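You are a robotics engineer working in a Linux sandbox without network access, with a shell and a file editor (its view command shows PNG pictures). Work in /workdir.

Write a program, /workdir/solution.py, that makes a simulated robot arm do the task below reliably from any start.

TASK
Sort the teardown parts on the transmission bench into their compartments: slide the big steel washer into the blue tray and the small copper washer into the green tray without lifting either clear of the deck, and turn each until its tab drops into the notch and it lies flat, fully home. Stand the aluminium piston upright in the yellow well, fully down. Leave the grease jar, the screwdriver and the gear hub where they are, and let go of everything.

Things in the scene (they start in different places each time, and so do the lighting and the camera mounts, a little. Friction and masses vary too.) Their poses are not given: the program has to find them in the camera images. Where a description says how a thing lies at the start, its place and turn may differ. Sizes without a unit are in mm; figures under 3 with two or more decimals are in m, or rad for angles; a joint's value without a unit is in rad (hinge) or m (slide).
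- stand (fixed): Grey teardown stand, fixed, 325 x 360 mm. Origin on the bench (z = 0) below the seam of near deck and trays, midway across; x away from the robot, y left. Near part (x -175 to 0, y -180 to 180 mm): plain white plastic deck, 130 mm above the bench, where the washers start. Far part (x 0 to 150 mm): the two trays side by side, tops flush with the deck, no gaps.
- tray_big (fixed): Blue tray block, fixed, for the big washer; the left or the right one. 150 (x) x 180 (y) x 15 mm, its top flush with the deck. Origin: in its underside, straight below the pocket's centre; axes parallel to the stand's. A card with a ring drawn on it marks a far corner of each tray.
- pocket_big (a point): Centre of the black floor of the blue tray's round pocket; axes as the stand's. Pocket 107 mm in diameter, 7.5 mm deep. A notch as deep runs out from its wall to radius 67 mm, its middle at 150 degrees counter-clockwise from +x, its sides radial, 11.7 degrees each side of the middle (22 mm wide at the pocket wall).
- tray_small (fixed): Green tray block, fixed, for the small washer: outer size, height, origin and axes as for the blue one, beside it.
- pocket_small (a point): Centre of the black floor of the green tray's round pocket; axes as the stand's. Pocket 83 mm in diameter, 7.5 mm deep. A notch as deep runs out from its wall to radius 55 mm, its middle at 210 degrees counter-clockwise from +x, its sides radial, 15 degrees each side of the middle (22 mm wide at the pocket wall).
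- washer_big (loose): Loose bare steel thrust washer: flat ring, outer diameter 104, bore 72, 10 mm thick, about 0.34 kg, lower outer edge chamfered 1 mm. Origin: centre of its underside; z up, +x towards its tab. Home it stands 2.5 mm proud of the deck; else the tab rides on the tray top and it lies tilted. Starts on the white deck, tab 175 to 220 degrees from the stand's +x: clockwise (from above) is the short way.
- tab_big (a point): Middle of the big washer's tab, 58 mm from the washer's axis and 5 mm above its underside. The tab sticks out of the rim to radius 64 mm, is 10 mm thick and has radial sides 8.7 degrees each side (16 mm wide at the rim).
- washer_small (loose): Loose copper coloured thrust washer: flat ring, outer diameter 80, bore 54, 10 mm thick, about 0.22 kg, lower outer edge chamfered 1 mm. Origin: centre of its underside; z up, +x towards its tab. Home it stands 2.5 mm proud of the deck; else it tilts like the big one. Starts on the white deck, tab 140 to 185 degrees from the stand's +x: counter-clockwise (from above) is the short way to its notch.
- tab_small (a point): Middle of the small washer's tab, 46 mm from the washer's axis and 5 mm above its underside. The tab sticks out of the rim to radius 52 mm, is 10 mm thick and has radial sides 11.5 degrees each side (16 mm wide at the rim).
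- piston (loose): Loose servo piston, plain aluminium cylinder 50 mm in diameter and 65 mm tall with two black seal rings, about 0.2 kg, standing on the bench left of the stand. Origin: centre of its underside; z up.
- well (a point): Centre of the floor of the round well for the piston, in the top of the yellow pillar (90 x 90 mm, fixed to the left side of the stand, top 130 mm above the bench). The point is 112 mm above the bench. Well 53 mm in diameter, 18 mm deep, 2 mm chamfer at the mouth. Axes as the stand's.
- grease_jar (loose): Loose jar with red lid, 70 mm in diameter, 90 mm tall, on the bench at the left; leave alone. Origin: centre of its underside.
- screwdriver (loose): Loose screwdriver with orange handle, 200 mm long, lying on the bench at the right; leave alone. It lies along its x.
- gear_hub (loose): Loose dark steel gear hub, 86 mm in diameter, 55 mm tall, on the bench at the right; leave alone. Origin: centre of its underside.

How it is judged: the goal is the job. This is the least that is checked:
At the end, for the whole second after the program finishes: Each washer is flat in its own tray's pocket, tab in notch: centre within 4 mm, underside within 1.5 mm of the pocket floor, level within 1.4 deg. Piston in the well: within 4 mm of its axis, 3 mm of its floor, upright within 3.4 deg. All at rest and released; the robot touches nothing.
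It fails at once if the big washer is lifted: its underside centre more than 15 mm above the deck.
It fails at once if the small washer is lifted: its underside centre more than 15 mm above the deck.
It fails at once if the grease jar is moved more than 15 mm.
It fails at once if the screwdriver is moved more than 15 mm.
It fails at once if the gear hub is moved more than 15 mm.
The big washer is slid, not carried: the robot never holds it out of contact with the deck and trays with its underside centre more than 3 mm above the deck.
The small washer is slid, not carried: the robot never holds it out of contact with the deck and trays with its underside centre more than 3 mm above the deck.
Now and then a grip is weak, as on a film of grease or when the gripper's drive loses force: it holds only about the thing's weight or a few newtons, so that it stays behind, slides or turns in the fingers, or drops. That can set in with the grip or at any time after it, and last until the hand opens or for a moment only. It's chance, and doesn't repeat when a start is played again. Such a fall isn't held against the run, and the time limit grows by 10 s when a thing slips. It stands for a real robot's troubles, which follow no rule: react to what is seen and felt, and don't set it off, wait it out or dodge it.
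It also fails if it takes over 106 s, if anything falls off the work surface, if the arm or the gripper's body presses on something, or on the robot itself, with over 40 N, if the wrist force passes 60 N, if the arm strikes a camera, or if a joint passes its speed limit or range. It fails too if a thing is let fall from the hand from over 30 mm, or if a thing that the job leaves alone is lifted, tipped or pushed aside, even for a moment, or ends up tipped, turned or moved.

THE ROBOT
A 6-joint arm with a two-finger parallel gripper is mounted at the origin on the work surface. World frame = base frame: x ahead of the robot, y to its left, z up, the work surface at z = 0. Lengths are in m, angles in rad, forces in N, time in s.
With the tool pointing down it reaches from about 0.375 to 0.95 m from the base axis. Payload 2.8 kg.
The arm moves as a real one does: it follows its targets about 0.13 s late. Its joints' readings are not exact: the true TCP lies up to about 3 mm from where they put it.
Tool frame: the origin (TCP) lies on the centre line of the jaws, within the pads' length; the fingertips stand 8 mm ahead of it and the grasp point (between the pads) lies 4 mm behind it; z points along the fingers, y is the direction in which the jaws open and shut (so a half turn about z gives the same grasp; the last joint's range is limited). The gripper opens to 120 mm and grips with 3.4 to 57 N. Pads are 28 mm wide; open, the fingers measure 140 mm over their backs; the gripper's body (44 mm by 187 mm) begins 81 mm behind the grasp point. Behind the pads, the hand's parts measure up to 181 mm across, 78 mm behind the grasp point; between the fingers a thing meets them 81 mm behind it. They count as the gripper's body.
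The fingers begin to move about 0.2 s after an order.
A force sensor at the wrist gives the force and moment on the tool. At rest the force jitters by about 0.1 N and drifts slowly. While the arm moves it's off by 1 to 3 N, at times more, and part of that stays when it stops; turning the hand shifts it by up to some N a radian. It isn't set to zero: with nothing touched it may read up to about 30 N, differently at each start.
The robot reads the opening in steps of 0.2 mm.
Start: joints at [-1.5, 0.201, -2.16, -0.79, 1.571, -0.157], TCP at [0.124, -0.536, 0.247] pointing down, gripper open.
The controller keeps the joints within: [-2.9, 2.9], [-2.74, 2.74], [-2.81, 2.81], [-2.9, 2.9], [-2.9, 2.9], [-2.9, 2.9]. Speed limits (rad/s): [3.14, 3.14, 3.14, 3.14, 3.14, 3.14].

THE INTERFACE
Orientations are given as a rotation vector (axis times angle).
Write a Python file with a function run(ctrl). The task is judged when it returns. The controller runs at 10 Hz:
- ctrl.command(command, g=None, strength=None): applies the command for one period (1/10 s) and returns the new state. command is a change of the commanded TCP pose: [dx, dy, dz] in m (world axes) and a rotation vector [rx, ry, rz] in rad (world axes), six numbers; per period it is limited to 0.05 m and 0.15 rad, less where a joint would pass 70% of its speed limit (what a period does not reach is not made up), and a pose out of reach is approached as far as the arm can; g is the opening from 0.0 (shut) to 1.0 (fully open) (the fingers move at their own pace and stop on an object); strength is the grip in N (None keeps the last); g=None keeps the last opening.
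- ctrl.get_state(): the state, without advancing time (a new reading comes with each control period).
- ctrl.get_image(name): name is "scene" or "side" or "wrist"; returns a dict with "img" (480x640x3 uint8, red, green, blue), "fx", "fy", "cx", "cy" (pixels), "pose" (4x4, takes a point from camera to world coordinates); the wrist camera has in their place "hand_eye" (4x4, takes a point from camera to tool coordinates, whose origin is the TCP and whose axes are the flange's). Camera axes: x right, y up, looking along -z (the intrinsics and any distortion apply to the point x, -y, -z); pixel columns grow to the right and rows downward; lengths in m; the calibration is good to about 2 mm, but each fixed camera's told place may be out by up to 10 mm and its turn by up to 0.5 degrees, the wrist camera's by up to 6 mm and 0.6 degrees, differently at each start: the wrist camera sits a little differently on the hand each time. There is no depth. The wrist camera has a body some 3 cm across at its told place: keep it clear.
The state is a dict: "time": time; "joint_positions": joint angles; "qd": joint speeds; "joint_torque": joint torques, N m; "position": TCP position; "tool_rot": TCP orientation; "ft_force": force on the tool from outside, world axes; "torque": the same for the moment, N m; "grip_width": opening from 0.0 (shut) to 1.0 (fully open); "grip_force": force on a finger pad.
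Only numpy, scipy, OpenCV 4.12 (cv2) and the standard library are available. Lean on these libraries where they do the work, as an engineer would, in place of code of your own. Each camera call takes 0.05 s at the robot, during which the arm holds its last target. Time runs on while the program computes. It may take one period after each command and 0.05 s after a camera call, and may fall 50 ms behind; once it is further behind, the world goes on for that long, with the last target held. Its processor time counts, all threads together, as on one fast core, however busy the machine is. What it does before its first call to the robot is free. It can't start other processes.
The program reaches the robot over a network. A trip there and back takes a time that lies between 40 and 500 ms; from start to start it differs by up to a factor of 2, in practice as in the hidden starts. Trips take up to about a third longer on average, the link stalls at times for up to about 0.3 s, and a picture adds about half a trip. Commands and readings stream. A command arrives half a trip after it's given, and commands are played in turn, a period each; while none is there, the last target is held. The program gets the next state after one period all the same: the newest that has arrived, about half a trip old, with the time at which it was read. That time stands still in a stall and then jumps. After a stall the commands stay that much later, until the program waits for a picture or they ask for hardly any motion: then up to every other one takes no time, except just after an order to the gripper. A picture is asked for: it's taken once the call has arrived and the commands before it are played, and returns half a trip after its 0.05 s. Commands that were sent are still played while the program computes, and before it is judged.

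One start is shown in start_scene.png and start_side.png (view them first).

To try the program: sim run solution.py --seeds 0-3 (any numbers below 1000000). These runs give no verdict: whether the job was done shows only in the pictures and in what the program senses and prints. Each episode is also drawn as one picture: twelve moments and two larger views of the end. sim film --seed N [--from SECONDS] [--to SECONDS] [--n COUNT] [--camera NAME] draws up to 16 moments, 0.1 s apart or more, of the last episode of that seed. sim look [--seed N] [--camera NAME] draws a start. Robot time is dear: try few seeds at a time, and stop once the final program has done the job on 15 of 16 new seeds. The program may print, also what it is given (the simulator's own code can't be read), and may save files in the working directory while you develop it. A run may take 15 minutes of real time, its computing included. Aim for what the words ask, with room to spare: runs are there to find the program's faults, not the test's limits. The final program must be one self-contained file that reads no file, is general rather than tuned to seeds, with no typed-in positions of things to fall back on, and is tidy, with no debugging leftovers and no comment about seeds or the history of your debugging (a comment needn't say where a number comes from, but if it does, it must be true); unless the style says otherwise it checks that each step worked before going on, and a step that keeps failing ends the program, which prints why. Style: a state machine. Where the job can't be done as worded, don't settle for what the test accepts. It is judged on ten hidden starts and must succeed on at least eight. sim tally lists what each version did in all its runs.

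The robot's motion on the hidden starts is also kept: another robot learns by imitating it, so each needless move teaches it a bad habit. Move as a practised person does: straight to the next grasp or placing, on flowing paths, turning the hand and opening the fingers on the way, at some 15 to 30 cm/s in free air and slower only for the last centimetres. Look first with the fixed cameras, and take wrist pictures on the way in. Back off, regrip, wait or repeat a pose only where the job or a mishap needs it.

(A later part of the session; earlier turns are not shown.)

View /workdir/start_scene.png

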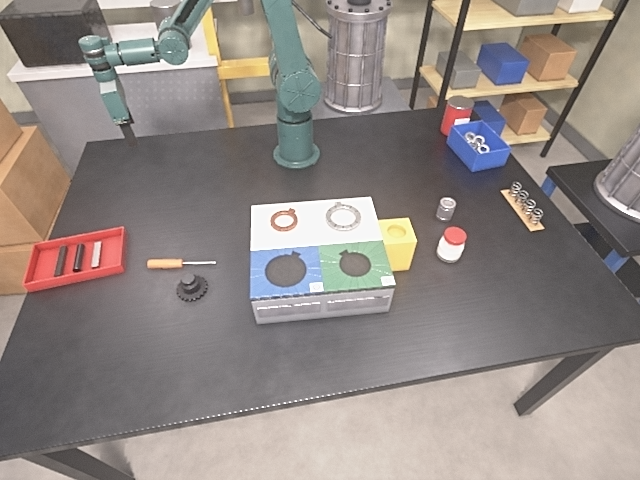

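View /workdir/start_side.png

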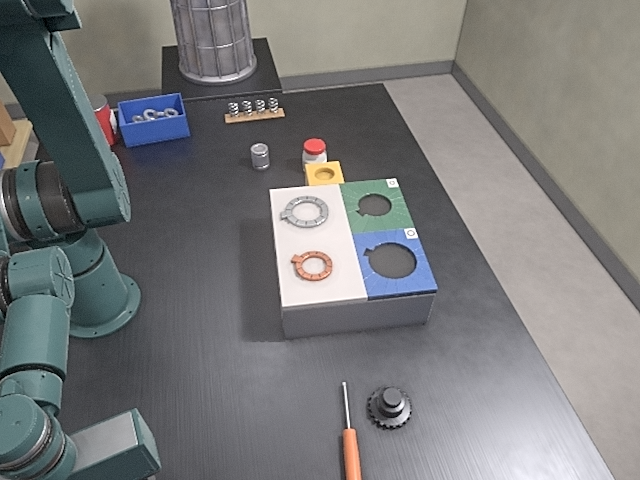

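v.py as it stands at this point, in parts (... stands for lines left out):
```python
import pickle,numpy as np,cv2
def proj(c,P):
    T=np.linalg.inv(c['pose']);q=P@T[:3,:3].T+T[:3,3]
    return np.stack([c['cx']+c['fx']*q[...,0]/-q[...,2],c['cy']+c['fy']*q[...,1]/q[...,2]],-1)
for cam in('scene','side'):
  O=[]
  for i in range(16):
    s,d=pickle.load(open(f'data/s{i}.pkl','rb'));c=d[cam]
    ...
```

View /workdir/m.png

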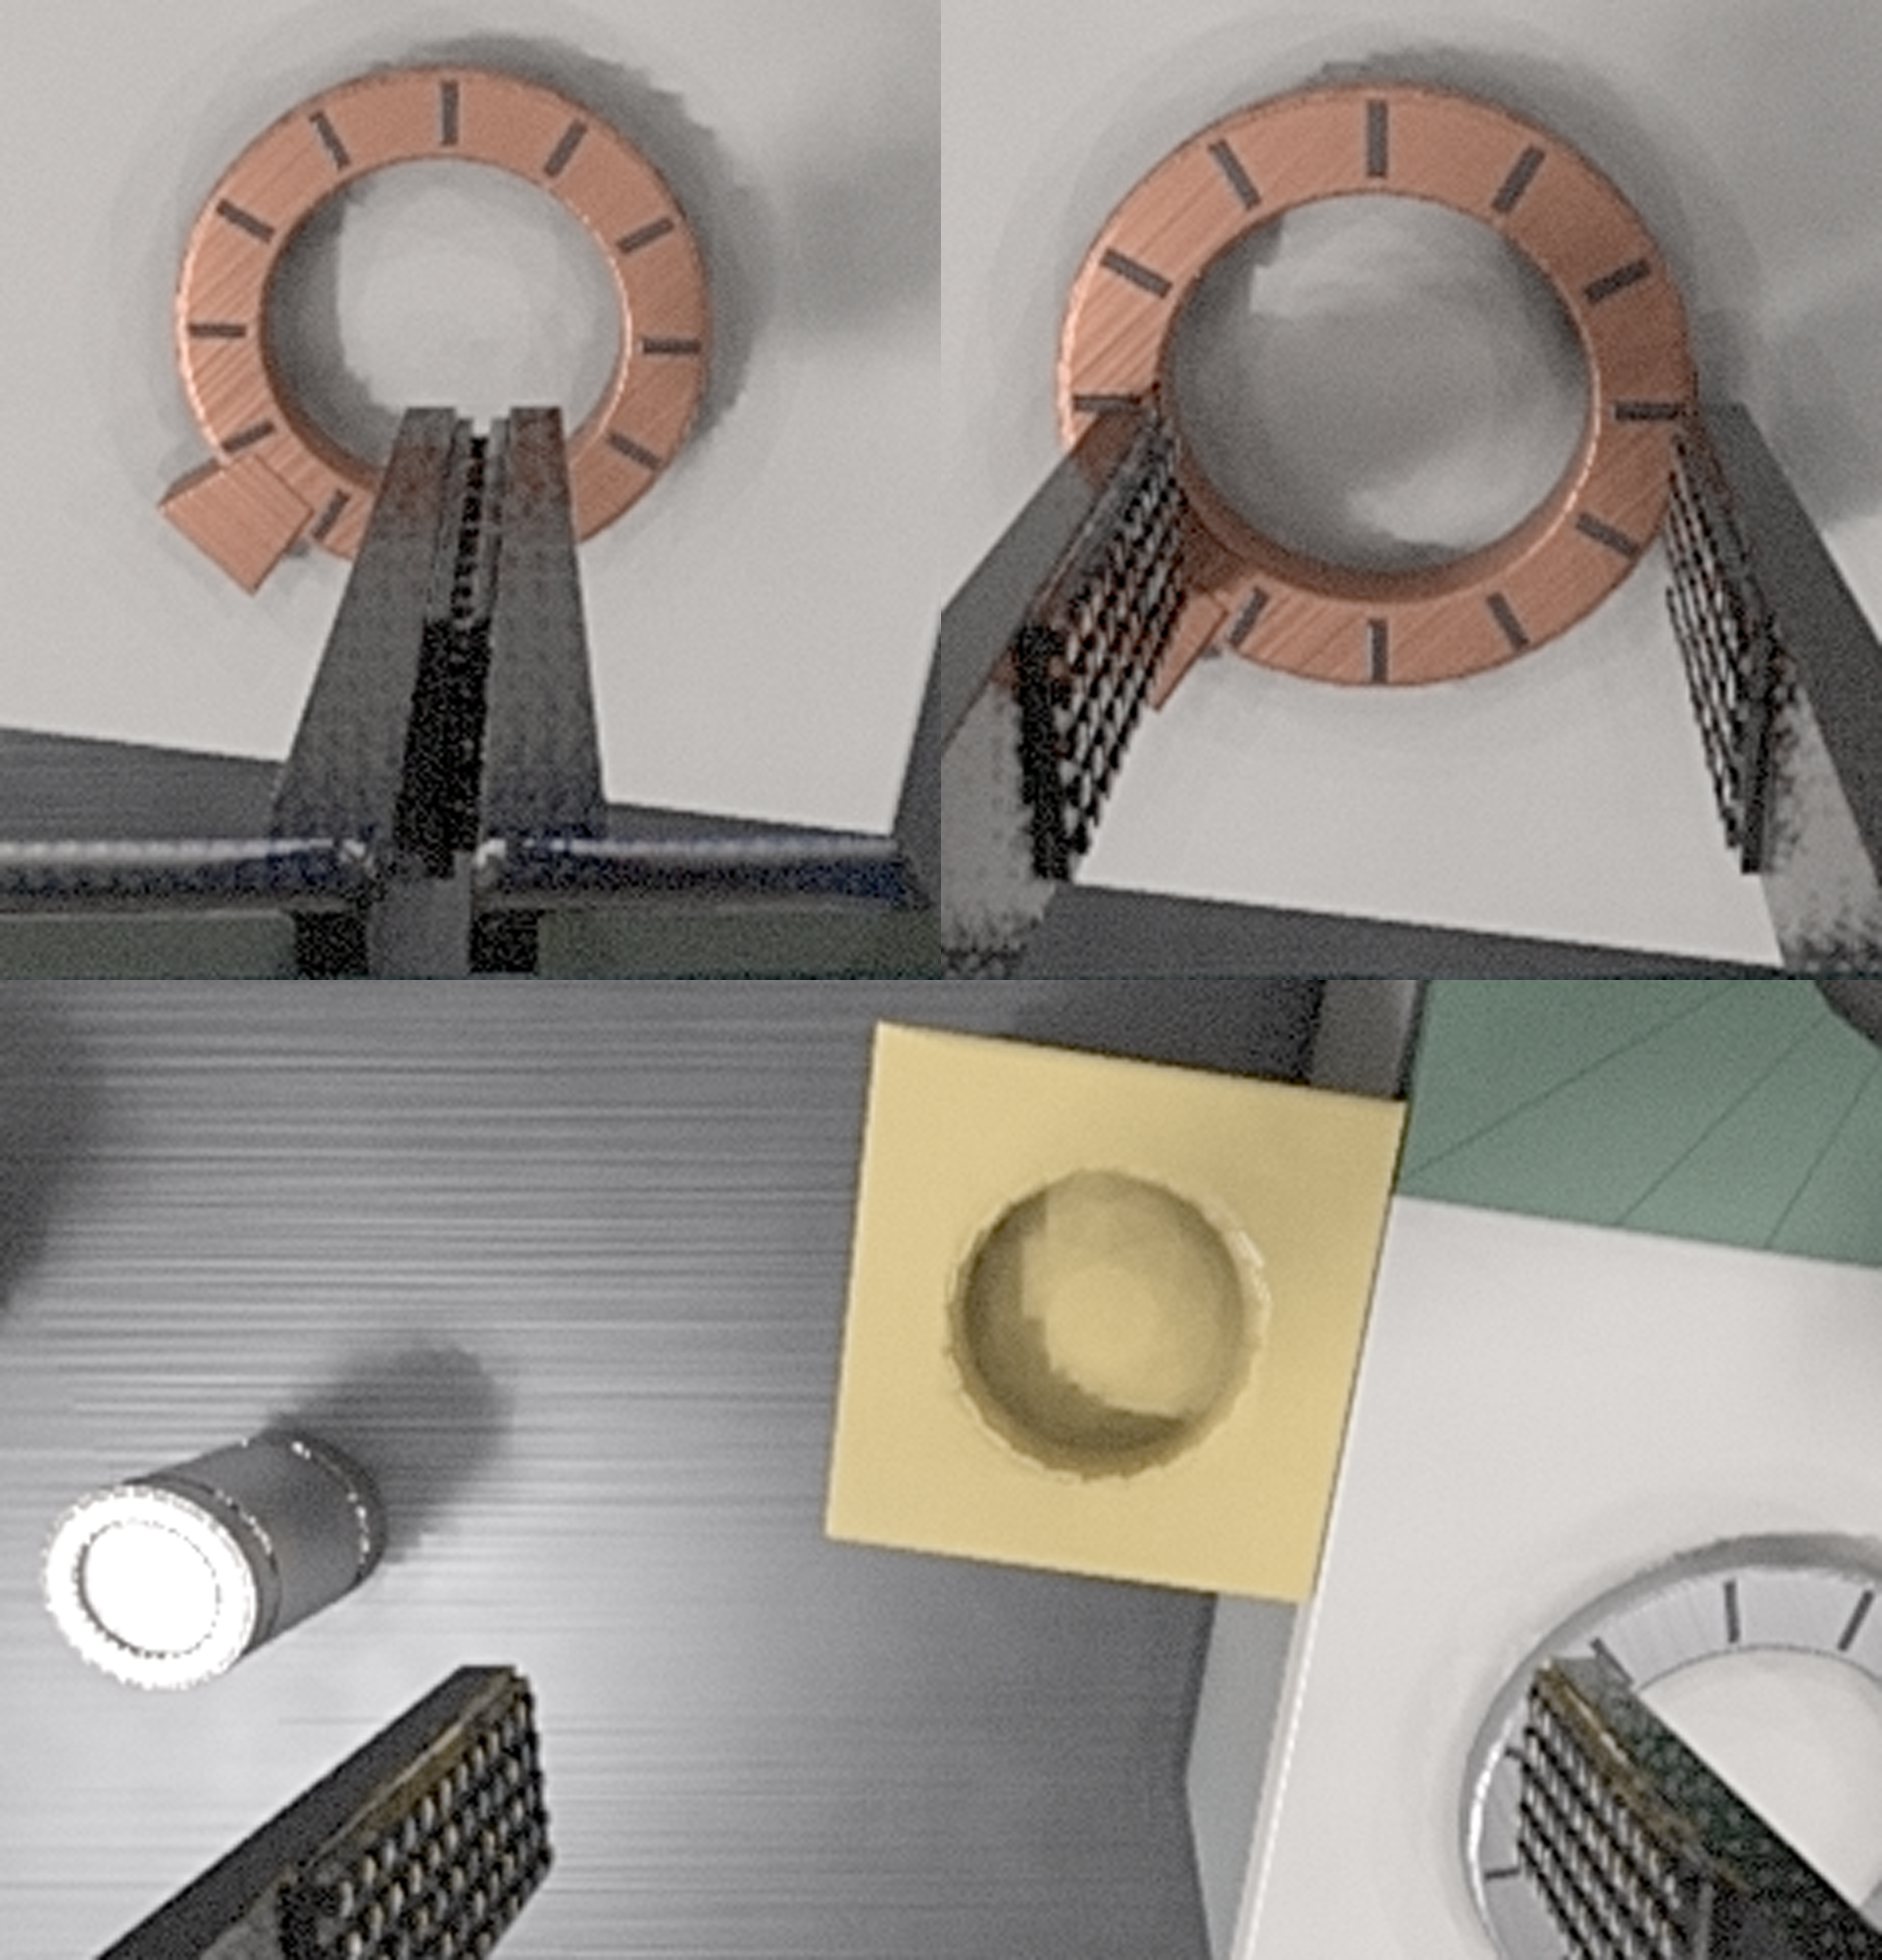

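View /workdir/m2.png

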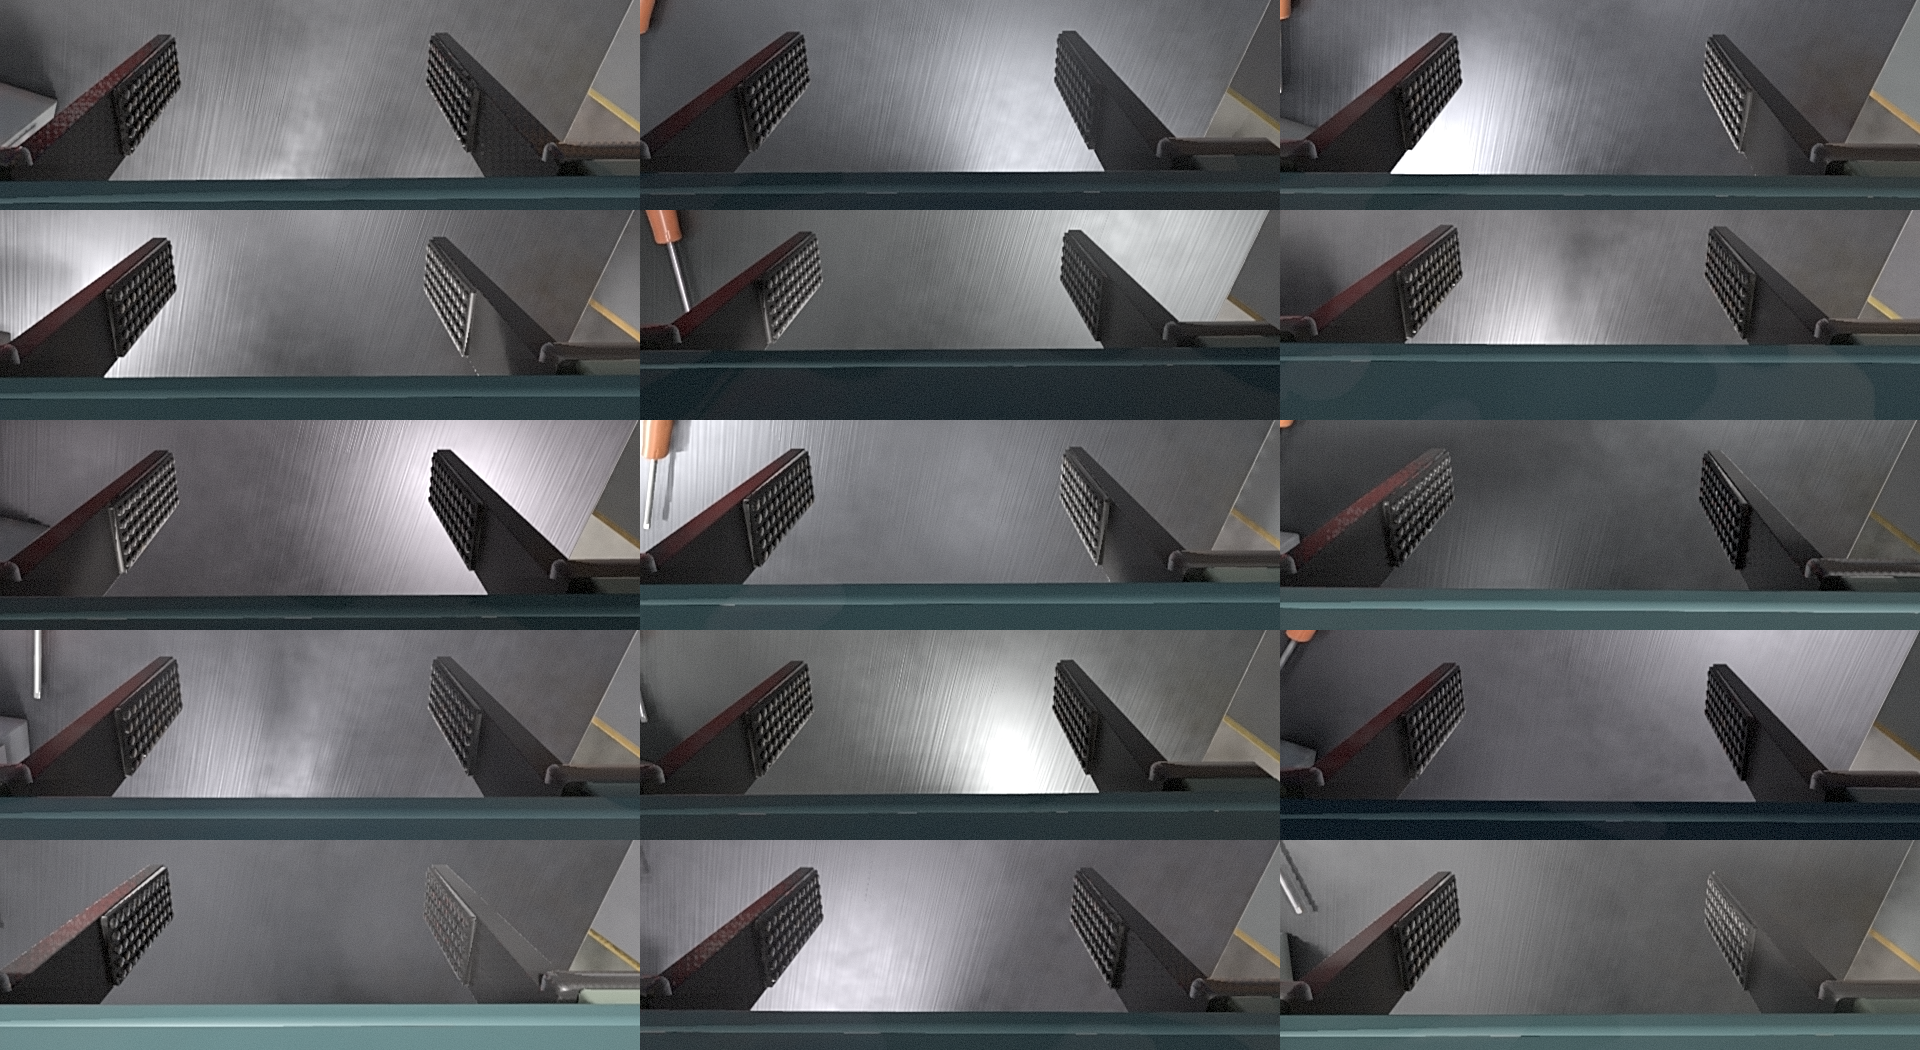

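```bash
cd /workdir; cat > part1.py <<'E'
"""Sort the teardown parts: slide two tabbed washers into their pockets, stand a piston in its well.

Seeing: the known outlines of the stand, the parts and the fingers are fitted to the edges in the
pictures. Each picture refines one estimate of the stand's pose and of the cameras' mounting
errors, and the parts are measured in the stand's frame.

Doing: a state machine (class Job). A washer is towed by the fingers standing loosely in its bore,
so that it cannot be lifted, until it tips into its pocket. There the fingers spread to grip the
bore and turn it until the tab drops. The piston is gripped from above and lowered into the well.

Lengths are in m, angles in rad, forces in N.
"""
from dataclasses import dataclass

import cv2
import numpy as np
from scipy.interpolate import BPoly
from scipy.spatial.transform import Rotation

cv2.setNumThreads(1)
MM = 1e-3
DEG = np.pi / 180
UP = np.array([0.0, 0.0, 1.0])

# The stand, in its own frame.
DECK_Z = 0.130
DECK_NEAR, TRAY_FAR, HALF_WIDTH = -0.175, 0.150, 0.180
POCKET_DEPTH = 7.5 * MM
PILLAR_HALF = 0.045
WELL_MOUTH_RADIUS, WELL_FLOOR_Z = 0.0285, 0.112

# The parts. The marks on a washer and the dish in the piston's top were measured in pictures.
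WASHER_THICKNESS = 0.010
MARK_COUNT, MARK_WIDTH = 12, 2 * MM
PISTON_RADIUS, PISTON_HEIGHT, PISTON_DISH_RADIUS = 0.025, 0.065, 0.016
JAR_RADIUS, JAR_HEIGHT = 0.035, 0.090

# The robot.
PERIOD = 0.1
START_TCP = (0.124, -0.536, 0.247)
MAX_OPENING = 0.120
FINGERTIP = 0.008
FINGER_HALF_WIDTH, FINGER_THICKNESS, FINGER_LENGTH = 0.014, 0.010, 0.090
HAND_HALF_SIZE = (0.022, 0.094)


@dataclass(frozen=True)
class Washer:
    name: str
    radius: float
    bore: float
    tab_radius: float
    tab_half_angle: float
    pocket_radius: float
    notch_radius: float
    notch_half_angle: float
    notch_angle: float


BIG = Washer("big washer", 0.052, 0.036, 0.064, 8.7 * DEG, 0.0535, 0.067, 11.7 * DEG, 150 * DEG)
SMALL = Washer("small washer", 0.040, 0.027, 0.052, 11.5 * DEG, 0.0415, 0.055, 15 * DEG, 210 * DEG)


class Failure(Exception):
    """The job cannot go on; the message says why."""


# ---------------------------------------------------------------------------------- geometry

def wrap(angle):
    return (angle + np.pi) % (2 * np.pi) - np.pi


def heading(angle):
    """Horizontal unit vector(s) at the given angle(s)."""
    angle = np.asarray(angle, float)
    return np.stack([np.cos(angle), np.sin(angle), np.zeros_like(angle)], -1)


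def transform(position, rotvec=(0.0, 0.0, 0.0)):
    matrix = np.eye(4)
    matrix[:3, :3] = cv2.Rodrigues(np.array(rotvec, float))[0]
    matrix[:3, 3] = position
    return matrix


def apply(matrix, points):
    points = np.asarray(points, float)
    return (points.reshape(-1, 3) @ matrix[:3, :3].T + matrix[:3, 3]).reshape(points.shape)


def grid(*axes):
    return np.stack(np.meshgrid(*axes, indexing="ij"), -1).reshape(-1, len(axes))


def span(reach, step):
    count = round(reach / step)
    return np.arange(-count, count + 1) * step


def box(xs, ys, zs):
    return grid(xs, ys, zs)


def drum(centre, radius, height):
    """Points on both rims of an upright cylinder that stands on `centre`."""
    rim = centre + radius * heading(np.linspace(0, 2 * np.pi, 24, endpoint=False))
    return np.vstack([rim, rim + height * UP])


# An outline is an array (n, 2, 3) of short straight pieces of edge.

def polyline(corners, step):
    pieces = []
    for a, b in zip(np.array(corners[:-1], float), np.array(corners[1:], float)):
        points = np.linspace(a, b, max(1, round(np.linalg.norm(b - a) / step)) + 1)
        pieces.append(np.stack([points[:-1], points[1:]], 1))
    return np.concatenate(pieces)


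def arc(radius, step, gap=0.0):
    """A circle about the origin, without the part within the angle `gap` of +x."""
    angles = np.linspace(gap, 2 * np.pi - gap, round(2 * np.pi * radius / step) + 1)
    angles = (angles[1:] + angles[:-1]) / 2
    middle, along = radius * heading(angles), step / 2 * heading(angles + np.pi / 2)
    return np.stack([middle - along, middle + along], 1)


def keyed_circle(radius, key_radius, half_angle, step):
    """A circle with a tab or notch towards +x."""
    right, left = heading(-half_angle), heading(half_angle)
    key = [radius * right, key_radius * right, key_radius * left, radius * left]
    return np.concatenate([arc(radius, step, half_angle), polyline(key, step / 2)])


def washer_outline(washer):
    """The edges of the top face, in the washer's frame."""
    parts = [keyed_circle(washer.radius, washer.tab_radius, washer.tab_half_angle, 5 * MM),
             arc(washer.bore, 5 * MM)]
    for angle in (np.arange(MARK_COUNT) + 0.5) * 2 * np.pi / MARK_COUNT:
        mark = np.outer([washer.bore + 3 * MM, washer.radius - 3 * MM], heading(angle))
        for side in (-0.5, 0.5):
            parts.append(polyline(mark + side * MARK_WIDTH * heading(angle + np.pi / 2), 4 * MM))
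    return np.concatenate(parts) + WASHER_THICKNESS * UP


def stand_outline(pockets):
    """The edges of the deck and the trays, in the stand's frame."""
    near, far, half = DECK_NEAR, TRAY_FAR, HALF_WIDTH
    rim = [(near, -half, 0), (far, -half, 0), (far, half, 0), (near, half, 0), (near, -half, 0)]
    parts = [polyline(rim, 8 * MM), polyline([(0, -half, 0), (0, half, 0)], 8 * MM),
             polyline([(0, 0, 0), (far, 0, 0)], 8 * MM)]
    for washer, centre in pockets.items():
        pocket = keyed_circle(washer.pocket_radius, washer.notch_radius, washer.notch_half_angle, 6 * MM)
        parts.append(apply(transform((*centre[:2], 0), washer.notch_angle * UP), pocket))
    return np.concatenate(parts) + DECK_Z * UP


def pillar_outline():
    """The edges of the pillar's top, about the well's axis."""
    h = PILLAR_HALF
    square = polyline([(-h, -h, 0), (-h, h, 0), (h, h, 0), (h, -h, 0)], 5 * MM)
    return np.concatenate([square, arc(WELL_MOUTH_RADIUS, 10 * MM)]) + DECK_Z * UP


def finger_outline(opening):
    """The backs and tips of the fingers on the camera's side, in the tool frame."""
    parts = []
    for side in (-1, 1):
        x, back = FINGER_HALF_WIDTH, side * (opening / 2 + FINGER_THICKNESS)
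        parts.append(polyline([(x, back, -0.055), (x, back, FINGERTIP)], 3 * MM))
        parts.append(polyline([(x, back - side * MM, FINGERTIP), (x, back - side * 6 * MM, FINGERTIP)], MM / 2))
    return np.concatenate(parts)


def piston_outline(centre, axis, eye):
    """Outlines (m, n, 2, 3) of pistons with the given middles and axes, as seen from `eye`."""
    centre, axis = np.broadcast_arrays(np.atleast_2d(centre), np.atleast_2d(axis))
    sight = eye - centre
    axis = axis * np.sign(np.sum(sight * axis, 1, keepdims=True))
    across = np.cross(axis, sight)
    across /= np.linalg.norm(across, axis=1, keepdims=True)
    frame = np.stack([np.cross(across, axis), across, axis], 1)
    r, h = PISTON_RADIUS, PISTON_HEIGHT / 2
    far_rim = -arc(r, 6 * MM, gap=np.pi / 2)[::2] - h * UP
    sides = [polyline([(0, y, -h), (0, y, h)], 6 * MM) for y in (-r, r)]
    local = np.concatenate([arc(r, 4 * MM) + h * UP, arc(PISTON_DISH_RADIUS, 6 * MM) + h * UP, far_rim, *sides])
    return centre[:, None, None] + (local.reshape(-1, 3) @ frame).reshape(len(centre), -1, 2, 3)


# ------------------------------------------------------------------------------------ seeing

class View:
    """One picture. `mount` is the camera's told pose; `to_camera` takes points from the stand's frame."""

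    def __init__(self, shot, mount, slot):
        self.shot, self.mount, self.slot = shot, mount, slot
        self.to_camera = None
        self.image = cv2.GaussianBlur(shot["img"].astype(np.float32), (0, 0), 0.8)
        self.hidden = np.zeros(self.image.shape[:2], np.uint8)
        gx, gy = (cv2.Sobel(self.image, -1, dx, 1 - dx, scale=1 / 8) for dx in (1, 0))
        mean = np.full((1, 3), 1 / 3)
        cos2, sin2 = cv2.transform(gx * gx - gy * gy, mean), cv2.transform(2 * gx * gy, mean)
        scale = 1 / (cv2.magnitude(cos2, sin2) + 25)
        self.directions = cv2.merge([cos2 * scale, sin2 * scale])

    @property
    def eye(self):
        return np.linalg.inv(self.to_camera)[:3, 3]

    def pixels(self, points):
        """Image positions of points in camera coordinates."""
        shot, depth = self.shot, np.maximum(-points[..., 2], 0.01)
        return np.stack([shot["cx"] + shot["fx"] * points[..., 0] / depth,
                         shot["cy"] - shot["fy"] * points[..., 1] / depth], -1)

    def hide(self, points, margin=4):
        """Leave out the part of the picture that a convex body (camera coordinates) covers."""
        hull = cv2.convexHull(self.pixels(points).round().astype(np.int32))
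        cv2.fillConvexPoly(self.hidden, hull, 1)
        cv2.polylines(self.hidden, [hull], True, 1, 2 * margin)

    def trace(self, outline):
        """Image position, unit normal and visibility of each piece of an outline (camera coordinates)."""
        ends = self.pixels(outline)
        middle, along = (ends[..., 0, :] + ends[..., 1, :]) / 2, ends[..., 1, :] - ends[..., 0, :]
        normal = along[..., ::-1] * (1, -1) / (np.hypot(along[..., 0], along[..., 1])[..., None] + 1e-9)
        visible = cv2.remap(self.hidden, np.atleast_3d(middle.T).T.astype(np.float32), None, cv2.INTER_NEAREST,
                            borderMode=cv2.BORDER_CONSTANT, borderValue=1) == 0
        return middle, normal, visible.reshape(middle.shape[:-1])

    def agreement(self, outlines, blur=0.0):
        """For each outline, the summed agreement (at most 1 a piece) with the picture's edges, and the
        number of its pieces in sight."""
        middle, normal, visible = self.trace(outlines)
        directions = cv2.GaussianBlur(self.directions, (0, 0), blur) if blur else self.directions
        found = cv2.remap(directions, middle.astype(np.float32), None, cv2.INTER_LINEAR)
        nx, ny = normal[..., 0], normal[..., 1]
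        score = found[..., 0] * (nx * nx - ny * ny) + found[..., 1] * 2 * nx * ny
        return (score * visible).sum(-1), visible.sum(-1)

    def snap(self, outline, reach):
        """The image edge across each piece within `reach` pixels: its position, normal and weight."""
        middle, normal, visible = self.trace(outline)
        offsets = span(reach + 1, 0.5)
        samples = (middle[:, None] + offsets[:, None] * normal[:, None]).astype(np.float32)
        profile = cv2.remap(self.image, samples, None, cv2.INTER_LINEAR, borderMode=cv2.BORDER_REPLICATE)
        slope = np.sqrt(np.mean((profile[:, 2:] - profile[:, :-2]) ** 2, -1))
        before, here, after = slope[:, :-2], slope[:, 1:-1], slope[:, 2:]
        offsets = offsets[2:-2]
        peaks = np.sqrt(here) * (here >= before) * (here > after) * np.exp(-0.5 * (offsets / reach) ** 2)
        best = np.arange(len(peaks)), peaks.argmax(1)
        before, here, after = before[best], here[best], after[best]
        shift = offsets[best[1]] + 0.25 * (after - before) / np.maximum(2 * here - before - after, 1e-3)
        weight = visible * (peaks[best] > 0) * here ** 2 / (here ** 2 + 36)
        return middle + np.clip(shift, -reach, reach)[:, None] * normal, normal, weight


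def scan(views, outlines_for, blur=0.0):
    """Score from 0 to 1 of each candidate; `outlines_for(view)` gives them in the stand's frame."""
    score, count = 0.0, 0.0
    for view in views:
        outlines = outlines_for(view)
        total, seen = view.agreement(apply(view.to_camera, outlines), blur)
        score, count = score + total, count + seen
    return score / np.maximum(count, 0.4 * len(views) * outlines.shape[1])


def fit(view, outline_at, prior, covariance, start, free, reaches):
    """Fit the outline `outline_at(x)` (camera coordinates) to the picture, under a Gaussian prior on x.

    Only the entries `free` of x change the outline. Returns x and its covariance.
    """
    pixel_noise, step = 1.5, 1e-5
    x, information = start.copy(), np.linalg.inv(covariance)
    for reach in reaches:
        outline = outline_at(x)
        target, normal, weight = view.snap(outline, reach)
        here = view.pixels(outline).mean(1)
        jacobian = np.zeros((len(here), len(x)))
        for i in free:
            moved = view.pixels(outline_at(x + step * np.eye(len(x))[i])).mean(1)
            jacobian[:, i] = np.sum((moved - here) * normal, 1) / step
        error, change = np.sum((target - here) * normal, 1), np.zeros(len(x))
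        for _ in range(3):
            robust = weight / (1 + ((error - jacobian @ change) / (0.4 * reach)) ** 2) ** 2 / pixel_noise ** 2
            hessian = information + jacobian.T @ (jacobian * robust[:, None])
            change = np.linalg.solve(hessian, jacobian.T @ (robust * error) + information @ (prior - x))
        x += change
    return x, np.linalg.inv(hessian)


@dataclass
class Sighting:
    """A part as seen, in the stand's frame: the centre of a washer's underside or the piston's middle."""
    position: np.ndarray
    axis: np.ndarray
    angle: float = 0.0
    score: float = 0.0

    @property
    def tilt(self):
        return np.arccos(min(1.0, abs(self.axis[2])))


class Eyes:
    """Keeps the estimate of the stand's pose, the cameras' mounting errors and the well's place."""

    STAND, WELL = slice(0, 6), 24
    SLOTS = {"wrist": slice(6, 12), "scene": slice(12, 18), "side": slice(18, 24)}
    COLOURS = {"bench": (80, 80, 80), "deck": (230, 230, 225), "pocket": (75, 75, 75),
               BIG: (75, 105, 175), SMALL: (85, 150, 105)}

    def __init__(self, ctrl):
        self.ctrl = ctrl
        self.x = np.zeros(25)
        fixed = [6 * MM] * 3 + [0.3 * DEG] * 3
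        self.covariance = np.diag(np.square(
            [0.03, 0.03, 1.2 * MM, 0.15 * DEG, 0.15 * DEG, 3 * DEG] + [3 * MM] * 3 + [0.3 * DEG] * 3
            + fixed + fixed + [0.01]))
        self.pockets = self.outline = self.last_tool = None
        self.pillar = pillar_outline()
        self.washer_outlines = {washer: washer_outline(washer) for washer in (BIG, SMALL)}

    @property
    def stand(self):
        return transform(self.x[:3], self.x[3:6])

    @property
    def stand_yaw(self):
        return self.x[5]

    @property
    def well(self):
        return np.array([self.x[self.WELL], HALF_WIDTH + PILLAR_HALF, WELL_FLOOR_Z])

    def stand_to_camera(self, view, x):
        error = x[view.slot]
        return np.linalg.inv(view.mount @ transform(error[:3], error[3:])) @ transform(x[:3], x[3:6])

    def stand_edges(self, x):
        return np.concatenate([self.outline, self.pillar + (x[self.WELL], HALF_WIDTH + PILLAR_HALF, 0)])

    def fit_stand(self, view, reach, pillar=True):
        """Refine the estimate from the stand's edges, which lie within `reach` of where they are expected."""
        edges_at = self.stand_edges if pillar else lambda x: self.outline
        view.to_camera = self.stand_to_camera(view, self.x)
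        shifts = grid(span(reach, reach / 6), span(reach, reach / 6), [0.0])
        best = shifts[scan([view], lambda _: edges_at(self.x)[::2] + shifts[:, None, None], 1.5).argmax()]
        start = self.x.copy()
        start[:3] += self.stand[:3, :3] @ best
        free = np.r_[self.STAND, view.slot, self.WELL]
        x, covariance = fit(view, lambda x: apply(self.stand_to_camera(view, x), edges_at(x)),
                            self.x, self.covariance, start, free, (7, 4, 2.5, 2))
        view.to_camera = self.stand_to_camera(view, x)
        total, seen = view.agreement(apply(view.to_camera, edges_at(x))[None])
        view.score = total[0] / max(seen[0], 30)
        if view.score > 0.3:
            self.x, self.covariance = x, covariance
        view.to_camera = self.stand_to_camera(view, self.x)
        return view.score > 0.3

    # Fixed cameras.

    def fixed_views(self):
        shots = {name: self.ctrl.get_image(name) for name in ("scene", "side")}
        views = [View(shot, shot["pose"], self.SLOTS[name]) for name, shot in shots.items()]
        for view in views:
            view.to_camera = self.stand_to_camera(view, self.x)
        return views

    @staticmethod
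    def plan_view(view, to_camera, xs, ys, z):
        """The picture redrawn as the plane at height z looks from above: rows along x, columns along y."""
        pixels = view.pixels(apply(to_camera, grid(xs, ys, [z]))).reshape(len(xs), len(ys), 2)
        return cv2.remap(view.image, pixels.astype(np.float32), None, cv2.INTER_LINEAR, borderMode=cv2.BORDER_REPLICATE)

    def stand_picture(self, pockets, yaw, step, reach):
        """How the top of the stand looks from above."""
        axis = span(reach, step)
        points = apply(transform((0, 0, 0), -yaw * UP), grid(axis, axis, [0.0]))
        x, y = points[:, 0], points[:, 1]
        picture = np.full((len(points), 3), self.COLOURS["bench"], np.float32)
        top = (x > DECK_NEAR) & (x < TRAY_FAR) & (abs(y) < HALF_WIDTH)
        picture[top] = self.COLOURS["deck"]
        for washer, centre in pockets.items():
            picture[top & (x > 0) & (y * centre[1] >= 0)] = self.COLOURS[washer]
            picture[np.hypot(x - centre[0], y - centre[1]) < washer.pocket_radius] = self.COLOURS["pocket"]
        return picture.reshape(len(axis), len(axis), 3)

    def find_stand(self, views):
        """Search the robot's reach for the stand, tell which tray is which, and find the pillar."""
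        step, reach = 8 * MM, 0.216
        xs, ys = np.arange(0.15, 1.1, step), span(0.6, step)
        plan = sum(self.plan_view(view, np.linalg.inv(view.mount), xs, ys, DECK_Z) for view in views)
        trials = []
        for side in (-1, 1):
            pockets = {washer: np.array([TRAY_FAR / 2, sign * HALF_WIDTH / 2, DECK_Z - POCKET_DEPTH])
                       for washer, sign in ((BIG, side), (SMALL, -side))}
            for yaw in span(28 * DEG, 4 * DEG):
                match = cv2.matchTemplate(plan, self.stand_picture(pockets, yaw, step, reach), cv2.TM_CCOEFF_NORMED)
                _, score, _, (column, row) = cv2.minMaxLoc(match)
                trials.append((score, xs[row] + reach, ys[column] + reach, yaw, pockets))
        _, self.x[0], self.x[1], self.x[5], self.pockets = max(trials, key=lambda trial: trial[0])
        self.outline = stand_outline(self.pockets)
        if not all([self.fit_stand(view, 0.024, pillar=False) for view in views]):
            return False
        for view in views:
            view.to_camera = self.stand_to_camera(view, self.x)
        places = grid(np.arange(DECK_NEAR, TRAY_FAR, MM), [HALF_WIDTH + PILLAR_HALF], [0.0])
        score = scan(views, lambda _: self.pillar + places[:, None, None])
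        self.x[self.WELL] = places[score.argmax(), 0]
        self.pillar_score = score.max()
        return score.max() > 0.25

    def find_washer(self, views, washer):
        """Search the white deck for a washer."""
        rings = np.concatenate([arc(washer.radius, 10 * MM), arc(washer.bore, 10 * MM)]) + WASHER_THICKNESS * UP
        places = grid(np.arange(DECK_NEAR + washer.bore, 0, 3 * MM), span(HALF_WIDTH - washer.bore, 3 * MM), [DECK_Z])
        place = places[scan(views, lambda _: rings + places[:, None, None], 0.7).argmax()]
        return self.scan_washer(views, washer, place, 2 * MM, 0.0, np.pi)

    def scan_washer(self, views, washer, place, reach, angle, angle_reach):
        """The best place for a washer's rings within `reach`, then the best turn for its tab and marks."""
        rings = np.concatenate([arc(washer.radius, 6 * MM), arc(washer.bore, 6 * MM)]) + WASHER_THICKNESS * UP
        places = place + grid(span(reach, MM), span(reach, MM), [0.0])
        place = places[scan(views, lambda _: rings + places[:, None, None], 0.7).argmax()]
        angles = angle + span(angle_reach, DEG)
        outlines = np.array([apply(transform(place, a * UP), self.washer_outlines[washer]) for a in angles])
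        score = scan(views, lambda _: outlines)
        return Sighting(place, UP, angles[score.argmax()], score.max())

    def find_jar(self, views):
        """The centre of the jar's underside, from its red lid left of the stand; None if it is not seen."""
        step = 3 * MM
        xs, ys = span(0.35, step), np.arange(HALF_WIDTH, HALF_WIDTH + 0.45, step)
        redness = 0.0
        for view in views:
            red, green, blue = cv2.split(self.plan_view(view, view.to_camera, xs, ys, JAR_HEIGHT))
            redness = redness + np.clip((red - green - 2 * abs(green - blue)) / 40, 0, 1) / len(views)
        lid = cv2.getStructuringElement(cv2.MORPH_ELLIPSE, (2 * round(JAR_RADIUS / step) + 1,) * 2).astype(np.float32)
        _, score, _, (column, row) = cv2.minMaxLoc(cv2.filter2D(redness, -1, lid / lid.sum()))
        self.jar_score = score
        return np.array([xs[row], ys[column], 0.0]) if score > 0.35 else None

    def hide_stand(self, view):
        """Leave out what the stand and the pillar cover, to look for things on the bench."""
        half = np.array([-1, 1])
        view.hide(apply(view.to_camera, box((DECK_NEAR, TRAY_FAR), HALF_WIDTH * half, (0.05, DECK_Z))), 1)
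        x, y, _ = self.well
        view.hide(apply(view.to_camera, box(x + PILLAR_HALF * half, y + PILLAR_HALF * half, (0.05, DECK_Z))), 1)

    def find_piston(self, views, jar):
        """Search the bench left of the stand for the standing piston."""
        for view in views:
            self.hide_stand(view)
            if jar is not None:
                view.hide(apply(view.to_camera, drum(jar + 0.05 * UP, JAR_RADIUS, JAR_HEIGHT - 0.05)), 2)
        places = grid(span(0.3, 5 * MM), np.arange(HALF_WIDTH + PISTON_RADIUS, 0.62, 5 * MM), [PISTON_HEIGHT / 2])
        score = scan(views, lambda view: piston_outline(places, UP, view.eye)[:, ::2], 0.8)
        places = (places[np.argsort(score)[-12:], None] + grid(span(3 * MM, MM), span(3 * MM, MM), [0.0])).reshape(-1, 3)
        score = scan(views, lambda view: piston_outline(places, UP, view.eye))
        return Sighting(places[score.argmax()], UP, score=score.max())

    # Wrist camera.

    def wrist_view(self, bodies=()):
        """Take a wrist picture and refine the estimate. `bodies` (stand's frame) may cover the stand's edges."""
        shot = self.ctrl.get_image("wrist")
        state = self.ctrl.get_state()
        tool = transform(state["position"], state["tool_rot"])
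        opening = state["grip_width"] * MAX_OPENING
        view = View(shot, tool @ shot["hand_eye"], self.SLOTS["wrist"])

        def tool_to_camera(x):
            error = x[view.slot]
            return np.linalg.inv(shot["hand_eye"] @ transform(error[:3], error[3:]))

        fingers, start = finger_outline(opening), self.x.copy()
        first = self.last_tool is None
        if first:
            shifts = grid(span(8 * MM, MM / 2), span(8 * MM, MM / 2), [0.0])
            score, _ = view.agreement(apply(tool_to_camera(start), fingers) - shifts[:, None, None], 1.0)
            start[view.slot][:3] += shifts[score.argmax()]
        self.x, self.covariance = fit(view, lambda x: apply(tool_to_camera(x), fingers), self.x, self.covariance,
                                      start, np.r_[view.slot], (3, 2, 2) if first else (2,))
        self.last_tool = tool

        # The arm's own errors differ from pose to pose, as if the stand moved a little.
        self.covariance[self.STAND, self.STAND] += np.diag(np.square([MM, MM, 0.4 * MM] + [0.1 * DEG] * 3))
        across = (-FINGER_HALF_WIDTH, FINGER_HALF_WIDTH)
        hand = [box(across, side * (opening / 2 + np.array([0, FINGER_THICKNESS])), (FINGERTIP, -0.07))
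                for side in (-1, 1)] + [box((-0.06, 0.017), (-0.1, 0.1), (-0.068, -0.07))]
        for part in hand:
            view.hide(apply(tool_to_camera(self.x), part))
        behind_hand = view.hidden.copy()
        for body in bodies:
            view.hide(apply(self.stand_to_camera(view, self.x), body))
        self.fit_stand(view, 0.02 if first else 0.006)
        view.hidden = behind_hand
        view.tcp = apply(np.linalg.inv(self.stand), tool[:3, 3])
        view.yaw = np.arctan2(tool[1, 0], tool[0, 0]) - self.stand_yaw
        return view

    def measure_washer(self, view, washer, expected, reach, angle_reach, level):
        """A washer's pose from a wrist picture; `level` if it is known to lie on the deck."""
        outline = self.washer_outlines[washer]

        def outline_at(x):
            return apply(view.to_camera @ transform(x[:3], (x[3], x[4], 0)) @ transform((0, 0, 0), x[5] * UP), outline)

        spread = np.square([0.01, 0.01] + ([0.2 * MM, 0.1 * DEG, 0.1 * DEG] if level else [5 * MM, 4 * DEG, 4 * DEG]) + [0.2])
        heights = [DECK_Z] if level else DECK_Z - POCKET_DEPTH * np.array([0, 0.5, 1])
        rough = max((self.scan_washer([view], washer, np.r_[expected.position[:2], z], reach, expected.angle, angle_reach)
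                     for z in heights), key=lambda sighting: sighting.score)
        x = np.r_[rough.position, 0, 0, rough.angle]
        x, _ = fit(view, outline_at, x, np.diag(spread), x, range(6), (3, 2.5, 2, 2, 1.5))
        total, seen = view.agreement(outline_at(x)[None])
        view.last = outline_at(x)
        return Sighting(x[:3], transform(x[:3], (x[3], x[4], 0))[:3, 2], x[5], total[0] / max(seen[0], len(outline) / 2))

    def measure_piston(self, view, expected, reach, heights=(0.0,)):
        """The upright piston's middle from a wrist picture: within `reach` of `expected`, near one of `heights` above it."""
        places = expected + grid(span(reach, MM), span(reach, MM), heights)
        eye = view.eye
        x = places[scan([view], lambda _: piston_outline(places, UP, eye)[:, ::2], 1.0).argmax()]
        spread = np.square([0.01, 0.01, 3 * MM if len(heights) > 1 else 0.3 * MM])

        def outline_at(x):
            return apply(view.to_camera, piston_outline(x, UP, eye)[0])

        x, _ = fit(view, outline_at, x, np.diag(spread), x, range(3), (3, 2, 2))
        view.last = outline_at(x)
        return Sighting(x, UP, score=scan([view], lambda _: piston_outline(x, UP, eye))[0])
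E
cat > dbg.py <<'E'
import numpy as np,cv2
def draw(view,outs,k=2,crop=None):
    im=cv2.resize(view.shot['img'][...,::-1],None,fx=k,fy=k,interpolation=cv2.INTER_CUBIC).copy()
    for o,c in outs:
        m,n,v=view.trace(o)
        for p,vv in zip(m,v):
            if abs(p).max()<2000: cv2.circle(im,tuple((((p+.5)*k-.5)*16).round().astype(int).tolist()),16,c if vv else (255,0,255),-1,cv2.LINE_AA,4)
    return im if crop is None else im[crop[1]*k:crop[3]*k,crop[0]*k:crop[2]*k]
def sheet(I,n,name):
    while len(I)%n:I.append(I[0]*0)
    cv2.imwrite(name,np.vstack([np.hstack(I[i:i+n]) for i in range(0,len(I),n)]))
E
cat > t1.py <<'E'
import pickle,time,sys
from part1 import *
from dbg import *
np.set_printoptions(precision=1,suppress=True,linewidth=200)
class C:
    def __init__(s,d):s.d=d
    def get_image(s,n):return s.d[n]
O=[]
for i in range(16):
    s,d=pickle.load(open(f'data/s{i}.pkl','rb'));e=Eyes(C(d));t=[time.process_time()]
    V=e.fixed_views();ok=e.find_stand(V);t.append(time.process_time())
    W={w:e.find_washer(V,w) for w in(BIG,SMALL)};t.append(time.process_time())
    j=e.find_jar(V);p=e.find_piston(V,j);t.append(time.process_time())
    print(i,ok,e.x[:3]*1e3,round(e.x[5]/DEG,1),e.pockets[BIG][1],'well',round(e.x[24]*1e3),[round(float(x),2) for x in [v.score for v in V]+[e.pillar_score,e.jar_score]],*[f"{w.position[:2]*1e3} {w.angle/DEG%360:.0f} {w.score:.2f}" for w in W.values()],'jar',j[:2]*1e3,'P',p.position[:2]*1e3,round(p.score,2),np.diff(t)*1e3)
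    v=V[0];A=lambda o:apply(v.to_camera,o)
    O.append(draw(v,[(A(piston_outline(p.position,UP,v.eye)[0]),(0,255,0)),(A(e.stand_edges(e.x)),(0,0,255))]+[(A(apply(transform(s.position,s.angle*UP),e.washer_outlines[w][:60])),(0,0,255)) for w,s in W.items()],2,(200,170,480,320)))
sheet(O,4,'m.png')
E
OMP_NUM_THREADS=1 python3 t1.py
```

View /workdir/m.png

```text
0 True [ 589.1 -145.     0.2] -8.3 -0.09 well -30 [0.88, 0.9, 0.9, 0.74] [-103.   92.] 212 0.41 [-92. -94.] 138 0.42 jar [-75. 546.] P [-131.  437.] 0.67 [245.9 397.5 630.5]
1 True [560.4  54.7  -0.1] 7.9 -0.09 well -30 [0.76, 0.87, 0.65, 0.94] [-96. -95.] 177 0.42 [-86.  76.] 165 0.21 jar [120. 300.] P [ 26. 345.] 0.68 [247.2 323.9 489.8]
2 True [595.3 -74.8  -0.2] -6.8 -0.09 well -29 [0.88, 0.81, 0.84, 0.93] [-91.  87.] 220 0.26 [-89. -91.] 154 0.36 jar [-21. 447.] P [-231.  339.] 0.72 [221.  373.7 675.6]
3 True [618.9 -60.   -0.1] 1.4 -0.09 well -29 [0.88, 0.75, 0.84, 0.95] [-90. -88.] 187 0.47 [-90.  92.] 140 0.38 jar [ 12. 414.] P [-140.  408.] 0.71 [233.1 474.8 441.6]
4 True [578.6  42.1   0.2] -7.1 -0.09 well -30 [0.78, 0.88, 0.81, 0.95] [-88.  97.] 243 0.38 [-85. -99.] 171 0.33 jar [  3. 363.] P [-159.  264.] 0.76 [220.5 416.6 597.5]
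5 True [569.6 -79.2   0.3] -3.5 0.09 well -29 [0.9, 0.89, 0.86, 0.94] [-93. -88.] 193 0.45 [-84.  94.] 162 0.32 jar [ 30. 453.] P [-28. 353.] 0.62 [220.3 464.2 433.1]
6 True [ 582.  -106.3    0.2] -2.0 0.09 well -30 [0.74, 0.9, 0.76, 0.98] [-84.  93.] 173 0.30 [-100.  -85.] 163 0.35 jar [ -3. 471.] P [-133.  535.] 0.73 [223.1 467.3 512.4]
7 True [592.1  53.    0.2] -4.6 -0.09 well -28 [0.88, 0.89, 0.77, 0.96] [-95.  88.] 224 0.38 [-87. -90.] 149 0.32 jar [-45. 363.] P [-152.  301.] 0.72 [232.  446.8 511.2]
8 True [601.1 -71.8   0. ] 4.8 0.09 well -30 [0.84, 0.87, 0.83, 0.98] [-100.   94.] 192 0.44 [-92. -89.] 178 0.34 jar [  3. 450.] P [-198.  459.] 0.76 [238.5 450.9 647.9]
9 True [589.3 -95.   -0.1] 5.0 0.09 well -30 [0.9, 0.88, 0.88, 0.82] [-88.  96.] 186 0.44 [-89. -94.] 150 0.39 jar [ 66. 456.] P [ -5. 526.] 0.67 [231.  392.3 482.9]
10 True [564.3 -55.7   0.2] -6.0 -0.09 well -30 [0.87, 0.89, 0.68, 0.84] [-89.  94.] 178 0.35 [-86. -97.] 149 0.29 jar [ 12. 459.] P [-155.  430.] 0.66 [224.6 380.8 527.8]
11 True [ 623.8 -105.1    0.3] -7.9 0.09 well -30 [0.8, 0.89, 0.88, 0.94] [-99.  83.] 200 0.37 [-94. -87.] 182 0.30 jar [-63. 417.] P [-303.  536.] 0.7 [219.9 458.4 454.4]
12 True [610.1  95.6  -0. ] -5.4 -0.09 well -29 [0.9, 0.82, 0.8, 0.97] [-99.  86.] 203 0.39 [-84. -95.] 165 0.34 jar [ 87. 279.] P [-131.  322.] 0.77 [229.5 491.7 614.8]
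13 True [625.8   3.2   0. ] -4.1 -0.09 well -29 [0.9, 0.79, 0.89, 0.93] [-96.  93.] 196 0.41 [-100.  -85.] 151 0.34 jar [-69. 354.] P [-229.  371.] 0.66 [235.9 388.1 475.3]
14 True [606.9 -90.2   0. ] 6.6 0.09 well -29 [0.86, 0.9, 0.8, 0.98] [-90. -83.] 181 0.41 [-88.  86.] 159 0.37 jar [ 60. 444.] P [-23. 503.] 0.74 [219.6 396.4 555.8]
15 True [578.8 -50.2  -0.1] -7.9 0.09 well -30 [0.89, 0.9, 0.77, 0.98] [-112.  -87.] 148 0.18 [-99. -90.] 150 0.36 jar [ 12. 420.] P [-178.  476.] 0.79 [246.4 441.4 534.7]
```

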